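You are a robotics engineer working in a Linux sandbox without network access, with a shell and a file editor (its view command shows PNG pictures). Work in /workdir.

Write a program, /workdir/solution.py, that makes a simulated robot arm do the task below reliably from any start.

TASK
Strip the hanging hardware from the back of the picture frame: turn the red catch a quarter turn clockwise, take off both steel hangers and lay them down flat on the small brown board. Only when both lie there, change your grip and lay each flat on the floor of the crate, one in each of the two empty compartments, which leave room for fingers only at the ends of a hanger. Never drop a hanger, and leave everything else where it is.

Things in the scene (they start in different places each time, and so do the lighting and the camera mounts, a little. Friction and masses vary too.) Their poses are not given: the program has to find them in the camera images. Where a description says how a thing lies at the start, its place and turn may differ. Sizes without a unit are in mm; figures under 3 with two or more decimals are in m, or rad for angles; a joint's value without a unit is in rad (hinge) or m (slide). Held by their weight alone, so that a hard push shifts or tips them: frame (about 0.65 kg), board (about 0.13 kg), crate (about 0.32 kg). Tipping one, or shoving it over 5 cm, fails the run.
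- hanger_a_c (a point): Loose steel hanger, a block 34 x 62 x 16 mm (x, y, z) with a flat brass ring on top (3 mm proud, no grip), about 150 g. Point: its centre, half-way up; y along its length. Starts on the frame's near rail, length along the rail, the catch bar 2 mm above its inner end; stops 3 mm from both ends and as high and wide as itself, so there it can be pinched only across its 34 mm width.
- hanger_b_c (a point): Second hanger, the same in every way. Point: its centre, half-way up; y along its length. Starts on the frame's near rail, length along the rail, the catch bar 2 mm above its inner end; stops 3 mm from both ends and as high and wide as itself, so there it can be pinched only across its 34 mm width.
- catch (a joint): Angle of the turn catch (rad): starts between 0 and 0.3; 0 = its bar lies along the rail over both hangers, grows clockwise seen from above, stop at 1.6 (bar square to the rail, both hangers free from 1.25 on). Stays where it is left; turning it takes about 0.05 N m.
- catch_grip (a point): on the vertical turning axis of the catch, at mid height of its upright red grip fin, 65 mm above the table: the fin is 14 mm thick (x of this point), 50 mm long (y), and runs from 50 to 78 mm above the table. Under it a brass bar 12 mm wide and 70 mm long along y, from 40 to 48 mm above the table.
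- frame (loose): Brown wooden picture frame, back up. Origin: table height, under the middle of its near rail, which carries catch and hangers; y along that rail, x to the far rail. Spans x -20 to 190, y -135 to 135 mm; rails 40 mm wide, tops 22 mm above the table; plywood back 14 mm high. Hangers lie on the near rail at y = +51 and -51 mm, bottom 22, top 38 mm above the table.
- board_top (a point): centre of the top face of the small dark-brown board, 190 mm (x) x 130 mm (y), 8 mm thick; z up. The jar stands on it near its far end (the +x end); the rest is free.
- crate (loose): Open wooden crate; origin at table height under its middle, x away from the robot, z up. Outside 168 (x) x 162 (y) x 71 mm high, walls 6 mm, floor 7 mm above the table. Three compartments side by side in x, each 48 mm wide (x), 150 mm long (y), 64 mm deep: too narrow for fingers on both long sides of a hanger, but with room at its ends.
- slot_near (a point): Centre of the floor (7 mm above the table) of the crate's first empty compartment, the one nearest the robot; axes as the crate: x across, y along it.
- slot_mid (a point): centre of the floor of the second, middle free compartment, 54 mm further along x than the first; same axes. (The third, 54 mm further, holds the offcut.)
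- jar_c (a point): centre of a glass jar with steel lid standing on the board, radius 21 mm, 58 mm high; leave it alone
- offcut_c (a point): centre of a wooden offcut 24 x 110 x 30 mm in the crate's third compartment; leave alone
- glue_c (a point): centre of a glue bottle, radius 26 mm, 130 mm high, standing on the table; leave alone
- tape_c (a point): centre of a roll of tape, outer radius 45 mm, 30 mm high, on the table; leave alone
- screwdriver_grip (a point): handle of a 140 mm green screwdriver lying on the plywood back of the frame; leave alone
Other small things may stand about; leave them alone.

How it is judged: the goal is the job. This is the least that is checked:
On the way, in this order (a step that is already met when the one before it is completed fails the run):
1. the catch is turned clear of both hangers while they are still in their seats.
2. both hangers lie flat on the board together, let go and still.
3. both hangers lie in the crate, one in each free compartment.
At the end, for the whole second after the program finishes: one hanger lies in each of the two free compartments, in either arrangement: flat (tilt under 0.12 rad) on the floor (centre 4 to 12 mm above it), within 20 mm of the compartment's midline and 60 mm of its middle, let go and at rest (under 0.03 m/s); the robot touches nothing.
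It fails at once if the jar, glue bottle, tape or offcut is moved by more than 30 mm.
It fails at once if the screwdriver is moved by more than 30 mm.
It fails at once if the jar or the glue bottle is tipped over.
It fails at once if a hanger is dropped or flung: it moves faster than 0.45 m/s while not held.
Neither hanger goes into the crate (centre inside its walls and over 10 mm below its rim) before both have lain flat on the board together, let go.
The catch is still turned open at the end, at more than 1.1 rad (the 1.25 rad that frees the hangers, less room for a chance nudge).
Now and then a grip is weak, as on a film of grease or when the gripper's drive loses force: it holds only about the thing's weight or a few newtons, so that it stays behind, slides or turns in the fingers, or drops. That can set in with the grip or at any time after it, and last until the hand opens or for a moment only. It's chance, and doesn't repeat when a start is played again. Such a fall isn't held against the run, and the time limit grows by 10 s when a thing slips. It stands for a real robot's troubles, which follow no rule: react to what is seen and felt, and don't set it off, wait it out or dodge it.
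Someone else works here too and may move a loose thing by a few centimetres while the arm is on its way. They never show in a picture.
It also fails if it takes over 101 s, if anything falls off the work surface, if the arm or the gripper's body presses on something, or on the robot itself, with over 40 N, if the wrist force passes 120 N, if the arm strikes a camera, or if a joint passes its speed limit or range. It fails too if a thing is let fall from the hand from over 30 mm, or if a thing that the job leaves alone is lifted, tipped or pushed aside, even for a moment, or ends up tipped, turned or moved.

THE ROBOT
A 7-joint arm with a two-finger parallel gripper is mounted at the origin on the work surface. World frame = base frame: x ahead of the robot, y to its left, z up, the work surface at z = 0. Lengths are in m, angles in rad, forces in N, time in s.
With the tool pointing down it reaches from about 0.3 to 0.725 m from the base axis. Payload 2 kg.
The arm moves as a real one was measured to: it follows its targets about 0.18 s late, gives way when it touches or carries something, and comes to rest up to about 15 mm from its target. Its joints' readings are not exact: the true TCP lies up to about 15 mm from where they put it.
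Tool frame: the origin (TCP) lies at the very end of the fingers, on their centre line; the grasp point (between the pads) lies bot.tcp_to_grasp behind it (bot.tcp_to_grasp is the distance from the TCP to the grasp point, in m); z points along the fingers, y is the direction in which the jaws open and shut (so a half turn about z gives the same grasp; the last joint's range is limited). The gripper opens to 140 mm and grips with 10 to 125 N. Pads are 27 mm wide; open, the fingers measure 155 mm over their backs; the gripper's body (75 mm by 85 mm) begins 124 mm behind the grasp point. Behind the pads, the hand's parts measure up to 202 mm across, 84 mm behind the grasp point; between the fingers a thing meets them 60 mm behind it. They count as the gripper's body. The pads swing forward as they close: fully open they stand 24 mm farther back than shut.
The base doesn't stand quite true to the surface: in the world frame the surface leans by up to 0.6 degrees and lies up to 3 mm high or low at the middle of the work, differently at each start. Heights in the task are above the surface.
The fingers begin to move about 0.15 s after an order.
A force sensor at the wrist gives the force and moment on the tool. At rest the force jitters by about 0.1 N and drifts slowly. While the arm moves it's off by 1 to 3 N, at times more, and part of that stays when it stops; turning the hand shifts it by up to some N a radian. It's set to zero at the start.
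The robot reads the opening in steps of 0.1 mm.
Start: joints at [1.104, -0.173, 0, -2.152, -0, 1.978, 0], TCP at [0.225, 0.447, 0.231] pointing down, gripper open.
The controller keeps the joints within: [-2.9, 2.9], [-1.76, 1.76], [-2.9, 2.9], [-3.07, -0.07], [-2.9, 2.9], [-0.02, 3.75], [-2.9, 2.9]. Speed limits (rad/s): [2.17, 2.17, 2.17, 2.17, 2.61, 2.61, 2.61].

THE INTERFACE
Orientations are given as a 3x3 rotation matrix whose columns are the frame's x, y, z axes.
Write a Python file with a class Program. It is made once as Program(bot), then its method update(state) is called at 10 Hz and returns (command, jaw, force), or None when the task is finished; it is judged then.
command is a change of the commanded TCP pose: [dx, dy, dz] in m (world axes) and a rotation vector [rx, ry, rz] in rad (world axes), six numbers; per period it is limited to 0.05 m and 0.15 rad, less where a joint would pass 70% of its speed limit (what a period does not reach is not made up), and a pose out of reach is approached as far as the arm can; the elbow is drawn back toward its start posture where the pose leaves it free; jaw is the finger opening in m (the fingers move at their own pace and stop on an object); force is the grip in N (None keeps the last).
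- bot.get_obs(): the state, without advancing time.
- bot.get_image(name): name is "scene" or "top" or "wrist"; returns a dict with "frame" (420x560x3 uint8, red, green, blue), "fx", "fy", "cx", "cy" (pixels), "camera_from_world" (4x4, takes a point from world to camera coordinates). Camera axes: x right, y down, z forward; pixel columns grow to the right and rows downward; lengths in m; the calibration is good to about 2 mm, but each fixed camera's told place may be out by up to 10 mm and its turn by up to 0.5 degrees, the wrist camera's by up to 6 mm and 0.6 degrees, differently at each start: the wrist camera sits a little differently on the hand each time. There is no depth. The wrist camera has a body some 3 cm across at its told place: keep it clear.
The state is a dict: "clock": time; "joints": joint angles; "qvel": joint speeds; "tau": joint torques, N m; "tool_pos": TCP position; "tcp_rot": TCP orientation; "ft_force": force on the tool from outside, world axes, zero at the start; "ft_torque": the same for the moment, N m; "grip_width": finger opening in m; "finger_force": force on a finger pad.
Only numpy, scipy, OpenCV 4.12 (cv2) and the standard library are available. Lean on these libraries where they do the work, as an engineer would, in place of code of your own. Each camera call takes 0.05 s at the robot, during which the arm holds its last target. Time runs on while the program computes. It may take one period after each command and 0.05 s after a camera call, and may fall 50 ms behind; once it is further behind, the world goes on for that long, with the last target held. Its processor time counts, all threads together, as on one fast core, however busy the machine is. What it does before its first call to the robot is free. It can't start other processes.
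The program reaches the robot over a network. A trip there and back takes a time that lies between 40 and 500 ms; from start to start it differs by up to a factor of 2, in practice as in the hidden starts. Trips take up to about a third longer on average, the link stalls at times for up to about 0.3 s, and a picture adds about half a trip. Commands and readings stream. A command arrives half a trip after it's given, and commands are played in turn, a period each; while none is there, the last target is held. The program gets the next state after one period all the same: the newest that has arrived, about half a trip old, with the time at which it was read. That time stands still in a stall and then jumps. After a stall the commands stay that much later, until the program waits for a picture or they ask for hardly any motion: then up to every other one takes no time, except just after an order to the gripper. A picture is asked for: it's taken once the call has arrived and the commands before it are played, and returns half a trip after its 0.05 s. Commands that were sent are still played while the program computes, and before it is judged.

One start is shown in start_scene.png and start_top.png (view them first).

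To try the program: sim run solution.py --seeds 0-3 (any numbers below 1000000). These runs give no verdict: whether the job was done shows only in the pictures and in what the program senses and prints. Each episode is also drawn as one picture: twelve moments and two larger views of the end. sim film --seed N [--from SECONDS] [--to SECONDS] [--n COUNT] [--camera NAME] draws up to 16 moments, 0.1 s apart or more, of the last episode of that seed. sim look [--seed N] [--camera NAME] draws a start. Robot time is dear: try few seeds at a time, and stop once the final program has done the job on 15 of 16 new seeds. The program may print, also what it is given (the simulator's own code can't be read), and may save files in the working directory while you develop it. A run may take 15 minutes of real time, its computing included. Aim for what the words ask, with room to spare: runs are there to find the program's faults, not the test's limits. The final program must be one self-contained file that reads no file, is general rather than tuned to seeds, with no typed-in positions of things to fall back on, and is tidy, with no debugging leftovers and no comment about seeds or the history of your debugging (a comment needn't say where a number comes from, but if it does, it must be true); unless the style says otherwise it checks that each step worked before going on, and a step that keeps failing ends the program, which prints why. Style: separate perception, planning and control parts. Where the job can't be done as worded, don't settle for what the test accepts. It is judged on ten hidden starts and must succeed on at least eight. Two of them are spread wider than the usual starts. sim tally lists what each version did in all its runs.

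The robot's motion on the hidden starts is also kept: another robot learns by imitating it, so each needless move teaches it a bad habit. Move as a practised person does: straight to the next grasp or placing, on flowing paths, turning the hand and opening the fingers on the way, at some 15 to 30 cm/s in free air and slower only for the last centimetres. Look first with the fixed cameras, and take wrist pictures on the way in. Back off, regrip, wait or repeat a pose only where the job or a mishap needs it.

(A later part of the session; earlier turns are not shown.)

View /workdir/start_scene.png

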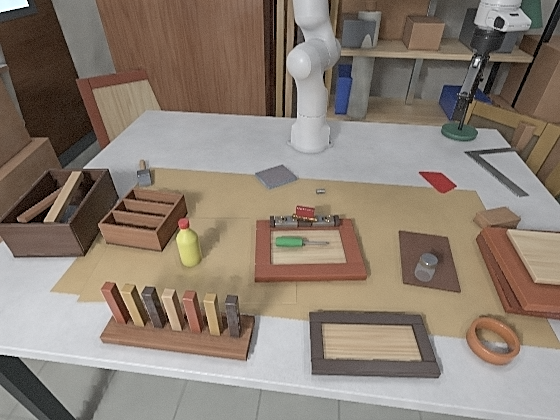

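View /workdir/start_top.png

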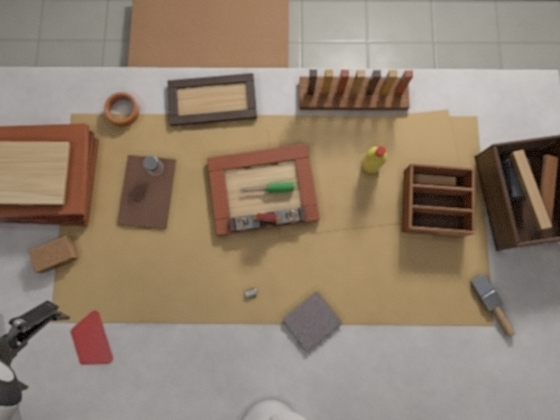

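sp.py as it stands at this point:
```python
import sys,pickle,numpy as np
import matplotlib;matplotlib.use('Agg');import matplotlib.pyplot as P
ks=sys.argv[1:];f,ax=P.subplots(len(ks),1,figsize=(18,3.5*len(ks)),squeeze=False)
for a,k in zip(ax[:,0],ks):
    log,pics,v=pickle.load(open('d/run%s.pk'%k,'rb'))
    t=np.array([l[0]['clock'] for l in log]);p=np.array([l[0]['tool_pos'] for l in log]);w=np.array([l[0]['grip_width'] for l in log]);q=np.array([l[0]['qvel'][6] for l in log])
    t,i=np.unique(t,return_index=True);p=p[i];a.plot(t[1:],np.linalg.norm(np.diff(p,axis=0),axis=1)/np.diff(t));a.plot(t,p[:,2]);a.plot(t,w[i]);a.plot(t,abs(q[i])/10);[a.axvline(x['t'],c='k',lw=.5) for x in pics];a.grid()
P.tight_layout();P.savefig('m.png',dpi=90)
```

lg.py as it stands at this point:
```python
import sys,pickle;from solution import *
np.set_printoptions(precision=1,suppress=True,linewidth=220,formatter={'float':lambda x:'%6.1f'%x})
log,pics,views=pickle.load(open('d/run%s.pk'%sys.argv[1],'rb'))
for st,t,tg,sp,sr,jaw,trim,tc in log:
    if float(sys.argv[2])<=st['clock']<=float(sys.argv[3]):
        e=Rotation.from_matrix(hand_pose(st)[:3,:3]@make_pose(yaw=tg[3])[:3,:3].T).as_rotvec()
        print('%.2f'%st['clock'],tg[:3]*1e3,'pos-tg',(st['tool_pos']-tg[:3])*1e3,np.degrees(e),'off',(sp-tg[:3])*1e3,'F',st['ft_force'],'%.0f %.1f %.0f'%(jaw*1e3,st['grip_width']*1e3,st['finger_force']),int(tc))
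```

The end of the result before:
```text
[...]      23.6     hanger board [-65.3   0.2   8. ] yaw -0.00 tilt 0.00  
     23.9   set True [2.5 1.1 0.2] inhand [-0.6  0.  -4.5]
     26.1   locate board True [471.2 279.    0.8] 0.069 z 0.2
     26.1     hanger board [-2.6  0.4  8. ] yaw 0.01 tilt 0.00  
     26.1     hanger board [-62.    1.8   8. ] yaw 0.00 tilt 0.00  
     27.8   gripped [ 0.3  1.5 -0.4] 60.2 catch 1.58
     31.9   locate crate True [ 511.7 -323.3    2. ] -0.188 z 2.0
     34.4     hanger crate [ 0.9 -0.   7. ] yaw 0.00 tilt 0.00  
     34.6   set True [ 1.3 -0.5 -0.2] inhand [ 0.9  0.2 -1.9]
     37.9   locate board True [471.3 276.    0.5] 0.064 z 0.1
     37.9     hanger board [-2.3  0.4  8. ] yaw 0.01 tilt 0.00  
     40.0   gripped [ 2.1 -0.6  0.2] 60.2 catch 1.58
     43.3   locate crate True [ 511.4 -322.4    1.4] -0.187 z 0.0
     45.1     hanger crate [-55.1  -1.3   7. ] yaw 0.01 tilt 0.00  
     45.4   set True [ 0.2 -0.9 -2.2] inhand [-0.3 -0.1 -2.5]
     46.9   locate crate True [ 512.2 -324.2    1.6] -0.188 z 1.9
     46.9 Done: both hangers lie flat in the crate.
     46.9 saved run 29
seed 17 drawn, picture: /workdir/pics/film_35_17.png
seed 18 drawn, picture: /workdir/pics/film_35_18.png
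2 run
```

```bash
cd /workdir && python3 sp.py 28 29; sim tally | tail -3
```

View /workdir/m.png

View /workdir/pics/film_35_17.png

```text
version 11, inj.py: 3 runs, on seeds 14-16; peak wrist force 9 N, highest fall 0 mm, largest shift of a thing to be left alone 9 mm
version 12, dev.py: 2 runs, on seeds 17-18; peak wrist force 9 N, highest fall 0 mm, largest shift of a thing to be left alone 6 mm
The program as it stands hasn't run.
Traceback (most recent call last):
  File "/workdir/sp.py", line 2, in <module>
    import matplotlib;matplotlib.use('Agg');import matplotlib.pyplot as P
    ^^^^^^^^^^^^^^^^^
ModuleNotFoundError: No module named 'matplotlib'
```

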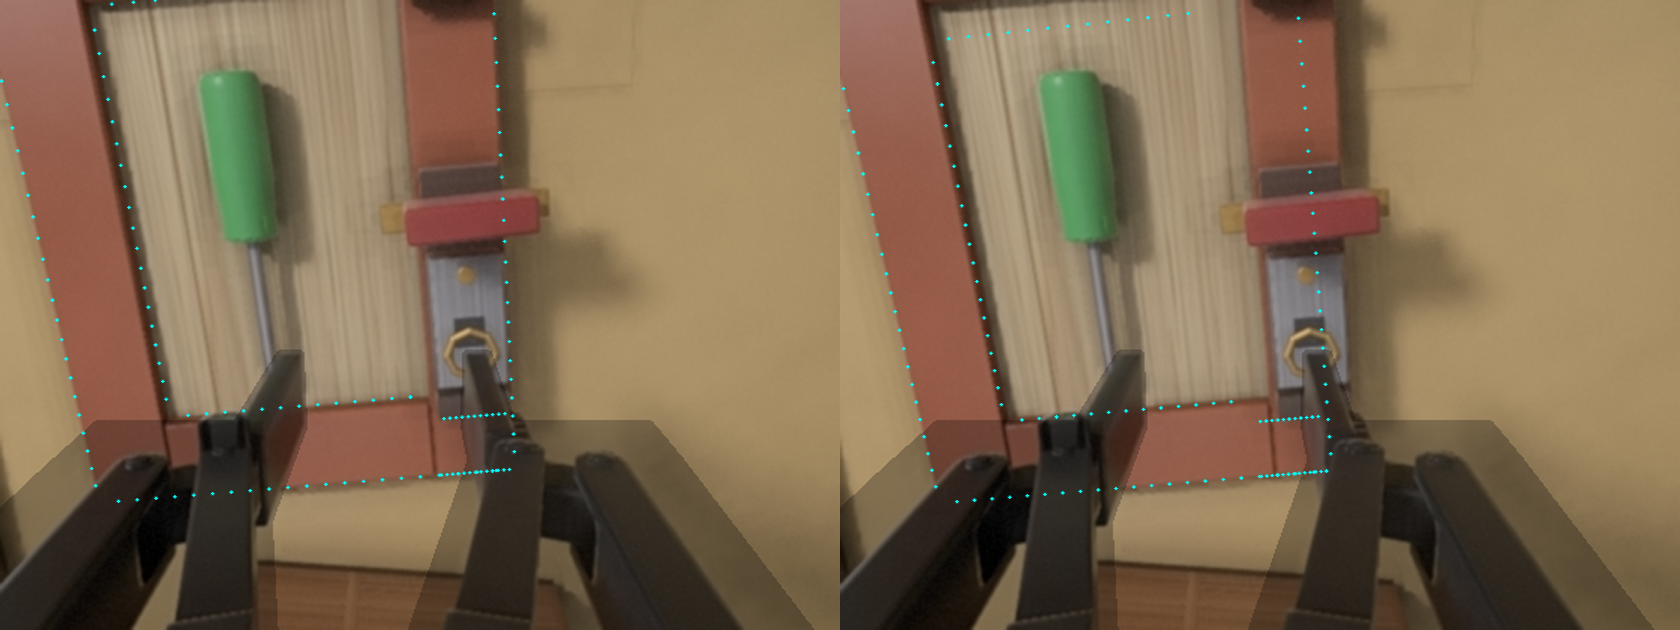

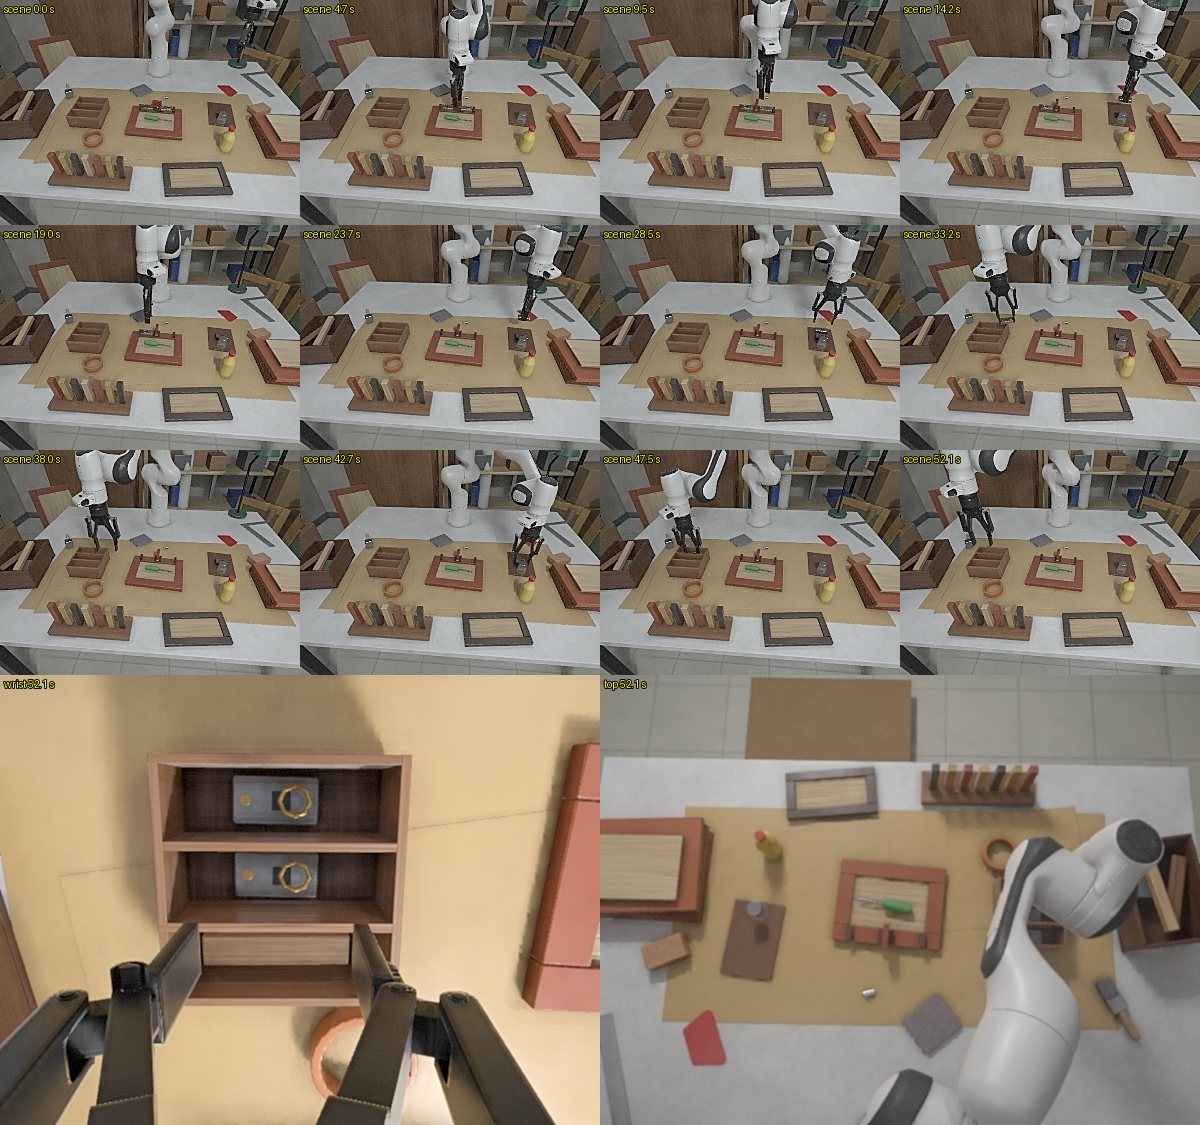

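```bash
cd /workdir && cat > df.py <<'E'
import pickle,cv2,numpy as np
o=[]
for k,f in ((28,'pics/film_35_17.png'),(29,'pics/film_35_18.png')):
    log,pics,v=pickle.load(open('d/run%d.pk'%k,'rb'))
    a=pics[0]['frame'][...,::-1];b=cv2.imread(f)[675:,600:]
    a=cv2.resize(a,(1800,1350),interpolation=cv2.INTER_CUBIC);b=cv2.resize(b,(1800,1350),interpolation=cv2.INTER_CUBIC)
    d=np.clip(128+2*(b.astype(int)-a),0,255).astype(np.uint8);o.append(d[350:1050,250:1650])
cv2.imwrite('m.png',np.vstack(o))
E
python3 df.py
```

View /workdir/m.png

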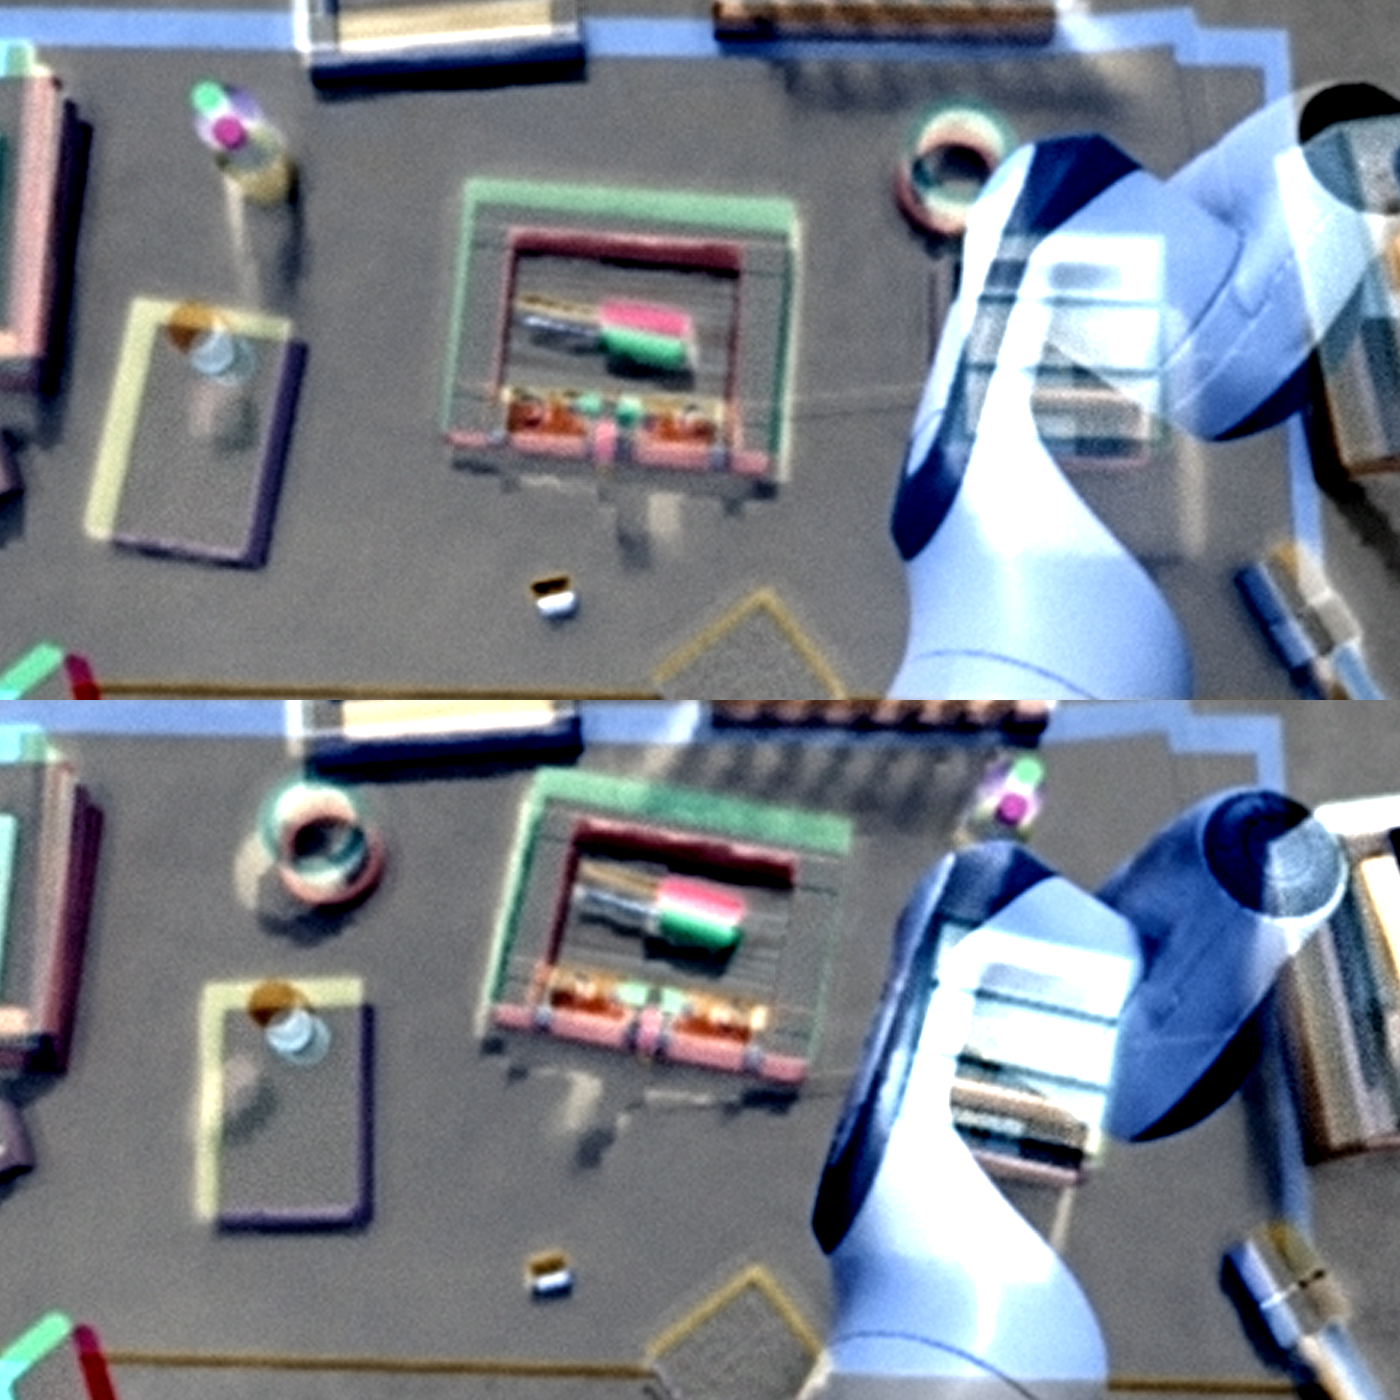

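```bash
cd /workdir && for s in 17 18; do sim film --seed $s --from 0 --to 45 --n 2 --camera top; done; python3 -c "
import cv2,glob,os
for f in sorted(glob.glob('pics/*'),key=os.path.getmtime)[-2:]:print(f,cv2.imread(f).shape)"
```

```text
picture: /workdir/pics/part_2_17.png
picture: /workdir/pics/part_3_18.png
pics/part_2_17.png (450, 1200, 3)
pics/part_3_18.png (450, 1200, 3)
```

```bash
cd /workdir && cat > df.py <<'E'
import cv2,numpy as np,sys
o=[]
for f in sys.argv[1:]:
    i=cv2.imread(f);a,b=[cv2.resize(x,(1800,1350),interpolation=cv2.INTER_CUBIC) for x in (i[:,:600],i[:,600:])]
    d=np.clip(128+2*(b.astype(int)-a),0,255).astype(np.uint8);o.append(d[350:1050,250:1650])
cv2.imwrite('m.png',np.vstack(o))
E
python3 df.py pics/part_2_17.png pics/part_3_18.png
```

View /workdir/m.png

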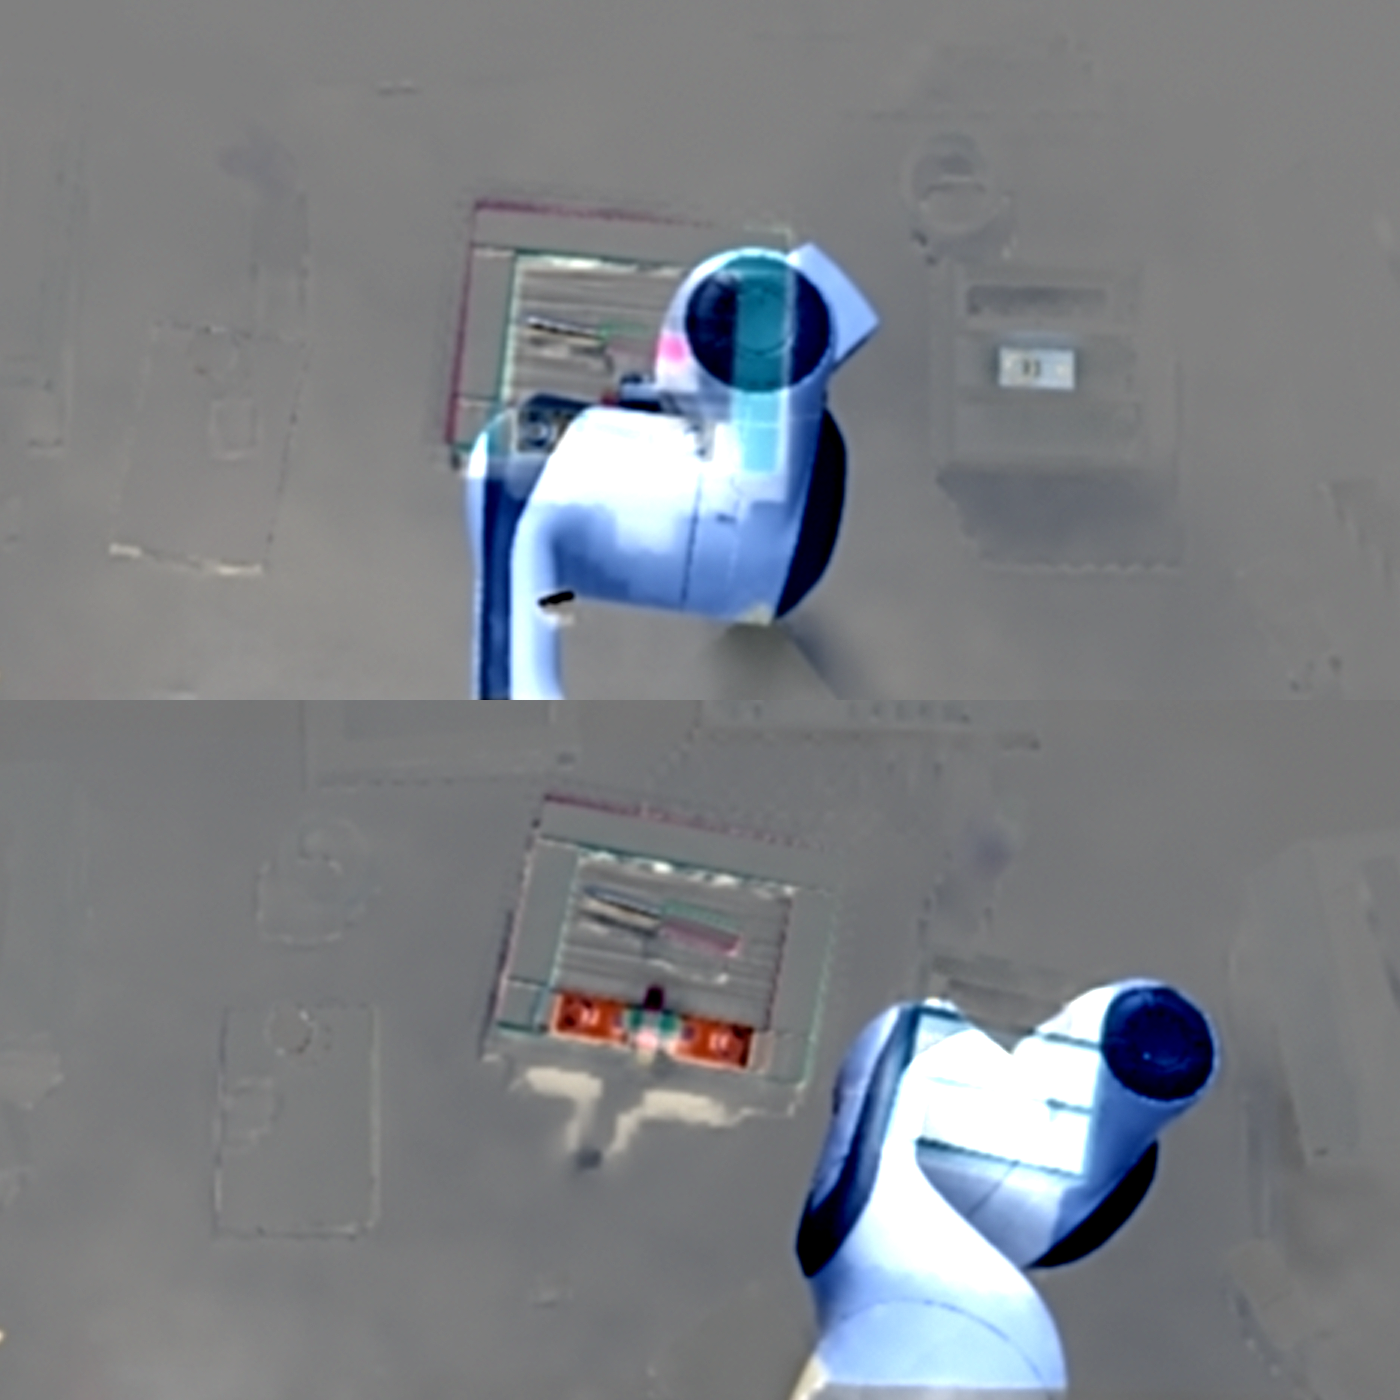

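```bash
cd /workdir && for s in 17 18; do sim film --seed $s --from 4 --to 23.5 --n 14 --camera scene; done;  python3 -c "
import cv2,glob,os
for f in sorted(glob.glob('pics/*'),key=os.path.getmtime)[-2:]:print(f,cv2.imread(f).shape)"; python3 lg.py 28 4.8 7.9 | cut -c1-170; python3 lg.py 28 11 12.4| cut -c1-170; python3 lg.py 28 20.2 21.6| cut -c1-170
```

```text
picture: /workdir/pics/part_4_17.png
picture: /workdir/pics/part_5_18.png
pics/part_4_17.png (900, 1200, 3)
pics/part_5_18.png (900, 1200, 3)
4.88 [ 472.4    1.9   60.8] pos-tg [   1.7   -1.1   -0.1] [  -0.2    0.2   -0.4] off [  -2.8    3.5   -0.2] F [   0.4    0.2   -0.5] 2 50.0 0 0
4.97 [ 472.4    1.9   60.8] pos-tg [   1.1   -1.5   -1.6] [  -0.2    0.3   -0.3] off [  -2.5    3.9    0.9] F [  -0.1    0.4   -0.0] 2 50.0 0 0
5.08 [ 472.4    1.9   60.8] pos-tg [   0.8   -1.7   -2.0] [  -0.2    0.3   -0.2] off [  -2.4    4.0    1.2] F [   0.2    0.1    0.1] 2 50.0 0 0
5.15 [ 472.4    1.9   60.8] pos-tg [   0.9   -1.7   -2.2] [  -0.2    0.2   -0.1] off [  -2.5    4.1    1.5] F [  -0.1   -0.0    0.2] 2 50.0 0 0
5.28 [ 472.4    1.9   60.8] pos-tg [   1.1   -1.2   -2.3] [  -0.2    0.1   -0.1] off [  -3.0    3.8    2.1] F [  -0.1    0.1    0.1] 2 27.7 0 0
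5.36 [ 472.4    1.9   60.8] pos-tg [   0.5   -0.2   -2.1] [  -0.1    0.1    1.3] off [  -3.0    3.8    2.1] F [   1.5    1.3   -4.2] 2 12.3 36 1
5.45 [ 472.4    1.9   60.8] pos-tg [   0.6   -0.1   -2.2] [  -0.1    0.1    3.9] off [  -3.0    3.8    2.1] F [  -0.5    0.5   -1.2] 2 12.3 37 1
5.58 [ 472.4    1.9   60.8] pos-tg [   0.6   -0.1   -2.2] [  -0.1    0.1    8.0] off [  -3.0    3.8    2.1] F [  -0.4    0.4   -1.7] 2 12.3 37 1
5.67 [ 472.4    1.9   60.8] pos-tg [   0.6   -0.1   -2.2] [  -0.0    0.1   13.2] off [  -3.0    3.8    2.1] F [  -0.1    0.6   -2.1] 2 12.3 37 1
5.76 [ 472.4    1.9   60.8] pos-tg [   0.6   -0.2   -2.2] [   0.2    0.0   19.0] off [  -3.0    3.8    2.1] F [   0.6    1.2   -3.0] 2 12.3 37 1
5.87 [ 472.4    1.9   60.8] pos-tg [   0.6   -0.1   -2.2] [   0.3   -0.0   23.4] off [  -3.0    3.8    2.1] F [   0.7    0.8   -2.8] 2 12.3 37 1
5.92 [ 472.4    1.9   60.8] pos-tg [   0.6   -0.2   -2.2] [   0.3   -0.0   28.3] off [  -3.0    3.8    2.1] F [   0.7    0.5   -2.8] 2 12.3 37 1
5.92 [ 472.4    1.9   60.8] pos-tg [   0.6   -0.2   -2.2] [   0.3   -0.1   35.0] off [  -3.0    3.8    2.1] F [   0.7    0.5   -2.8] 2 12.3 37 1
6.17 [ 472.4    1.9   60.8] pos-tg [   0.7   -0.1   -2.2] [   0.3   -0.1   31.0] off [  -3.0    3.8    2.1] F [   0.7    0.3   -3.4] 2 12.3 37 1
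6.27 [ 472.4    1.9   60.8] pos-tg [   0.7   -0.2   -2.2] [   0.3   -0.1   35.2] off [  -3.0    3.8    2.1] F [   1.1    0.6   -3.2] 2 12.3 37 1
6.37 [ 472.4    1.9   60.8] pos-tg [   0.8   -0.2   -2.2] [   0.3   -0.1   37.9] off [  -3.0    3.8    2.1] F [   1.5    0.7   -3.8] 2 12.3 37 1
6.45 [ 472.4    1.9   60.8] pos-tg [   0.8   -0.2   -2.2] [   0.4   -0.1   38.8] off [  -3.0    3.8    2.1] F [   1.1    0.3   -3.3] 2 12.3 37 1
6.57 [ 472.4    1.9   60.8] pos-tg [   0.9   -0.2   -2.2] [   0.4   -0.2   35.7] off [  -3.0    3.8    2.1] F [   1.2    1.0   -3.9] 2 12.3 37 1
6.67 [ 472.4    1.9   60.8] pos-tg [   0.9   -0.2   -2.2] [   0.4   -0.2   32.0] off [  -3.0    3.8    2.1] F [   0.9    0.2   -3.5] 2 12.3 37 1
6.78 [ 472.4    1.9   60.8] pos-tg [   1.0   -0.3   -2.2] [   0.4   -0.2   26.2] off [  -3.0    3.8    2.1] F [   0.8    0.4   -4.2] 2 12.3 37 1
6.86 [ 472.4    1.9   60.8] pos-tg [   1.0   -0.3   -2.2] [   0.4   -0.2   20.6] off [  -3.0    3.8    2.1] F [   0.4    1.0   -3.9] 2 12.3 37 1
6.97 [ 472.4    1.9   60.8] pos-tg [   1.1   -0.4   -2.2] [   0.4   -0.1   13.2] off [  -3.0    3.8    2.1] F [   1.9    0.6   -4.3] 2 12.3 37 1
7.07 [ 472.4    1.9   60.8] pos-tg [   1.1   -0.4   -2.2] [   0.4   -0.1    8.4] off [  -3.0    3.8    2.1] F [   0.3    0.7   -3.6] 2 12.3 37 1
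7.17 [ 472.4    1.9   60.8] pos-tg [   1.1   -0.4   -2.2] [   0.4   -0.1    4.5] off [  -3.0    3.8    2.1] F [   0.8    0.1   -3.6] 50 12.3 37 1
7.25 [ 472.4    1.9   60.8] pos-tg [   1.1   -0.4   -2.2] [   0.4   -0.1    2.3] off [  -3.0    3.8    2.1] F [   0.6    0.2   -3.3] 50 12.3 37 1
7.37 [ 472.4    1.9   60.8] pos-tg [   1.2   -0.5   -2.2] [   0.4   -0.1    0.7] off [  -3.0    3.8    2.1] F [   0.9    0.3   -3.8] 50 12.3 37 1
7.47 [ 472.4    1.9   60.8] pos-tg [   1.1   -0.5   -2.2] [   0.4   -0.1   -0.0] off [  -3.0    3.8    2.1] F [   1.2    0.3   -3.9] 50 12.3 37 1
7.55 [ 472.4    1.9   60.8] pos-tg [   1.1   -0.5   -2.2] [   0.4   -0.1   -0.3] off [  -3.0    3.8    2.1] F [   1.0    0.5   -3.7] 50 12.3 37 1
7.66 [ 472.4    1.9   64.2] pos-tg [   1.0   -0.5   -5.7] [   0.4   -0.1   -0.6] off [   0.7   -2.3    5.9] F [   0.1   -0.1    0.1] 50 22.2 0 0
7.76 [ 472.4    1.9   71.2] pos-tg [   1.1   -0.8  -12.5] [   0.4   -0.1   -0.7] off [   0.5   -2.1    5.9] F [   0.3   -0.3    0.1] 50 47.2 0 0
7.87 [ 472.4    1.9   81.6] pos-tg [   1.2   -1.0  -22.8] [   0.4   -0.1   -0.7] off [   0.4   -1.9    6.0] F [  -0.1   -0.2    0.1] 50 50.0 0 0
11.07 [ 474.6   52.4   29.3] pos-tg [  -1.6   -0.2    6.9] [  -0.1    0.4   -0.1] off [  -0.3    2.1   -2.7] F [   0.3    0.3   -0.0] 56 56.0 0 0
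11.18 [ 474.6   52.4   29.3] pos-tg [  -1.1   -0.8    1.9] [  -0.2    0.4   -0.1] off [  -0.8    2.5   -2.1] F [  -0.1    0.0   -0.4] 22 56.0 0 0
11.27 [ 474.6   52.4   29.3] pos-tg [  -0.4   -1.1    0.3] [  -0.2    0.3   -0.2] off [  -1.6    2.7   -1.3] F [  -0.5    0.2   -0.3] 22 56.0 0 0
11.38 [ 474.6   52.4   29.3] pos-tg [   0.4   -1.2   -0.3] [  -0.1    0.1   -0.2] off [  -2.6    2.8    0.0] F [  -0.2   -0.4   -0.1] 22 56.0 0 0
11.48 [ 474.6   52.4   29.3] pos-tg [   1.0   -1.1   -0.2] [  -0.1    0.0   -0.1] off [  -3.5    2.8    1.1] F [  -0.3   -0.1    0.2] 22 56.0 0 0
11.56 [ 474.6   52.4   29.3] pos-tg [   1.1   -0.9   -0.2] [  -0.1   -0.0   -0.1] off [  -3.9    2.7    1.8] F [  -0.2   -0.2    0.2] 22 39.9 0 0
11.68 [ 474.6   52.4   31.3] pos-tg [   1.7   -0.5   -1.4] [  -0.0   -0.1   -0.1] off [  -3.1    1.5    6.4] F [  -0.2   -0.6   -1.1] 22 32.0 35 0
11.78 [ 474.6   52.4   36.3] pos-tg [   0.9   -0.3   -6.9] [  -0.0   -0.1   -0.1] off [   2.2   -0.9    7.5] F [   0.3   -0.3    0.2] 22 32.0 35 0
11.88 [ 474.6   52.4   44.1] pos-tg [   0.8   -0.3  -14.7] [  -0.0   -0.1   -0.1] off [   2.2   -1.1    7.5] F [  -0.2   -0.6    0.7] 22 32.0 35 0
11.97 [ 474.6   52.4   54.9] pos-tg [   0.9   -0.3  -25.4] [  -0.0   -0.1   -0.1] off [   2.1   -1.1    7.5] F [   0.1   -0.5   -0.7] 22 32.0 35 0
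12.06 [ 474.6   52.4   68.6] pos-tg [   1.0    0.1  -38.7] [   0.0   -0.1   -0.1] off [   1.9   -1.3    7.5] F [   0.1   -0.5   -1.0] 22 32.0 35 0
12.17 [ 474.3   58.3   80.8] pos-tg [   1.6   -5.0  -48.6] [   0.0   -0.2    0.1] off [   1.4    0.9    7.5] F [  -0.1   -0.1   -1.8] 22 32.0 35 0
12.26 [ 473.6   70.1   90.8] pos-tg [   2.5  -16.2  -53.7] [   0.1   -0.1    0.4] off [   1.2    0.3    7.6] F [  -0.2    0.9   -2.2] 22 32.0 35 0
12.38 [ 472.6   87.8   98.4] pos-tg [   4.0  -33.4  -50.8] [   0.1   -0.1    0.7] off [   0.7    1.1    7.7] F [   0.2   -0.2   -2.2] 22 32.0 35 0
20.22 [ 468.0  -53.0   28.3] pos-tg [  -4.1    0.7    5.5] [  -0.1    0.4    0.2] off [   1.7    1.2   -3.8] F [   0.4    0.2   -0.5] 56 56.0 0 0
20.32 [ 468.0  -53.0   28.3] pos-tg [  -3.5    0.4    1.0] [  -0.2    0.4    0.2] off [   3.0    1.1   -3.5] F [   0.2   -0.0   -0.3] 56 56.0 0 0
20.42 [ 468.0  -53.0   28.3] pos-tg [  -2.6   -0.0   -1.0] [  -0.1    0.3    0.1] off [   3.8    1.0   -2.6] F [   0.1   -0.3    0.1] 22 56.0 0 0
20.51 [ 468.0  -53.0   28.3] pos-tg [  -1.8   -0.5   -1.5] [  -0.1    0.2    0.1] off [   3.4    1.4   -1.5] F [  -0.3    0.1   -0.3] 22 56.0 0 0
20.62 [ 468.0  -53.0   28.3] pos-tg [  -1.0   -0.9   -1.3] [  -0.1    0.0    0.1] off [   2.3    2.0   -0.4] F [  -0.0    0.2    0.2] 22 56.0 0 0
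20.73 [ 468.0  -53.0   28.3] pos-tg [  -0.8   -1.0   -1.3] [  -0.1   -0.0    0.1] off [   1.5    2.3    0.8] F [  -0.1    0.2   -0.0] 22 56.0 0 0
20.82 [ 468.0  -53.0   28.3] pos-tg [  -0.5   -0.9   -1.2] [  -0.1   -0.0    0.1] off [   1.5    2.3    0.8] F [   2.1   -0.5    1.3] 22 35.8 0 1
20.92 [ 468.0  -53.0   30.3] pos-tg [   0.4   -0.7   -2.5] [  -0.1   -0.2    0.1] off [   0.3   -0.6    7.1] F [  -0.2    0.1   -1.8] 22 32.0 35 0
21.01 [ 468.0  -53.0   35.3] pos-tg [   0.2   -0.5   -7.8] [  -0.1   -0.1    0.1] off [   0.3   -1.3    7.4] F [  -0.2   -0.3   -0.3] 22 32.0 35 0
21.12 [ 468.0  -53.0   43.3] pos-tg [   0.2   -0.5  -15.9] [  -0.1   -0.1    0.1] off [   0.3   -1.3    7.5] F [  -0.3    0.1    0.8] 22 32.0 36 0
21.22 [ 468.0  -53.0   54.4] pos-tg [   0.3   -0.5  -26.9] [  -0.0   -0.1    0.1] off [   0.3   -1.3    7.5] F [  -0.0   -0.3   -0.6] 22 32.0 35 0
21.32 [ 468.0  -53.0   68.5] pos-tg [   0.0    0.1  -40.6] [  -0.0   -0.1    0.1] off [   0.4   -1.6    7.3] F [  -0.2   -0.4   -2.2] 22 32.0 35 0
21.41 [ 467.0  -47.2   81.0] pos-tg [   0.4   -4.7  -51.3] [   0.0   -0.0    0.3] off [   1.0   -0.2    7.0] F [  -0.3   -0.1   -2.4] 22 32.0 35 0
21.52 [ 465.1  -35.5   90.9] pos-tg [   2.3  -15.3  -55.3] [   0.2    0.1    0.5] off [  -4.3    0.5    5.9] F [  -0.4    0.6   -2.9] 22 32.0 35 0
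```

```bash
cd /workdir && cat > fm.py <<'E'
import sys,subprocess,cv2,numpy as np
s=sys.argv[1];ts=sys.argv[2:];ims=[]
for a,b in zip(ts[::2],ts[1::2]):
    f=subprocess.run(['sim','film','--seed',s,'--from',a,'--to',b,'--n','2','--camera','scene'],capture_output=True,text=True).stdout.split()[-1]
    i=cv2.imread(f);ims+=[i[:,:600],i[:,600:]]
def mg(i):
    b,g,r=cv2.split(i.astype(np.float32)+12);return np.log(r*b/g**2)
m=mg(ims[0]);mask=(cv2.GaussianBlur(m,(0,0),1)>.08)&(ims[0][...,2]>ims[0][...,1]*1.3);mask[:195]=0;mask[300:]=0;mask[:,:220]=0;mask[:,400:]=0
n,l,st,_=cv2.connectedComponentsWithStats(mask.astype(np.uint8));x,y,w,h,_=st[1+st[1:,4].argmax()];print(x,y,w,h)
for t,i in zip(ts,ims):
    o=[]
    for x0 in (x-6,x+w-24):
        T=m[y+h-28:y+h+6,x0:x0+30].copy();W=np.array([[1,0,x0],[0,1,y+h-28]],np.float32)
        W=cv2.findTransformECC(T,mg(i),W,cv2.MOTION_TRANSLATION,(3,50,1e-5),None,3)[1];o+=list((W[:,2]-[x0,y+h-28])*270/w*[1,1.5])
    print(t,np.round(o,1))
E
python3 fm.py 17 0 5.6 8 11 13 20 22 45; python3 fm.py 18 0 5.3 8 10.5 12.5 19 21 45
```

```text
250 212 114 68
0 [0.  0.1 0.  0. ]
5.6 [-1.1  2.9 -0.7  3.4]
8 [-1.   2.8 -0.7  3.4]
11 [-1.1  2.7 -0.7  3.5]
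13 [-1.   2.7 -0.7  3.5]
20 [-1.   2.8 -0.7  3.5]
22 [ 1.8 -0.4  1.8  7.3]
45 [ 1.7 -0.7  1.8  7.2]
225 224 133 76
0 [ 0.   0.   0.  -0.2]
5.3 [-1.3  2.2 -0.6  1.7]
8 [-1.4  2.2 -0.6  1.7]
10.5 [-1.3  2.1 -0.5  1.5]
12.5 [-1.3  2.1 -0.5  1.4]
19 [-1.2  2.2 -0.7  1.9]
21 [-0.2  0.9 -0.2  3.9]
45 [-0.1  0.9 -0.2  4.2]
```

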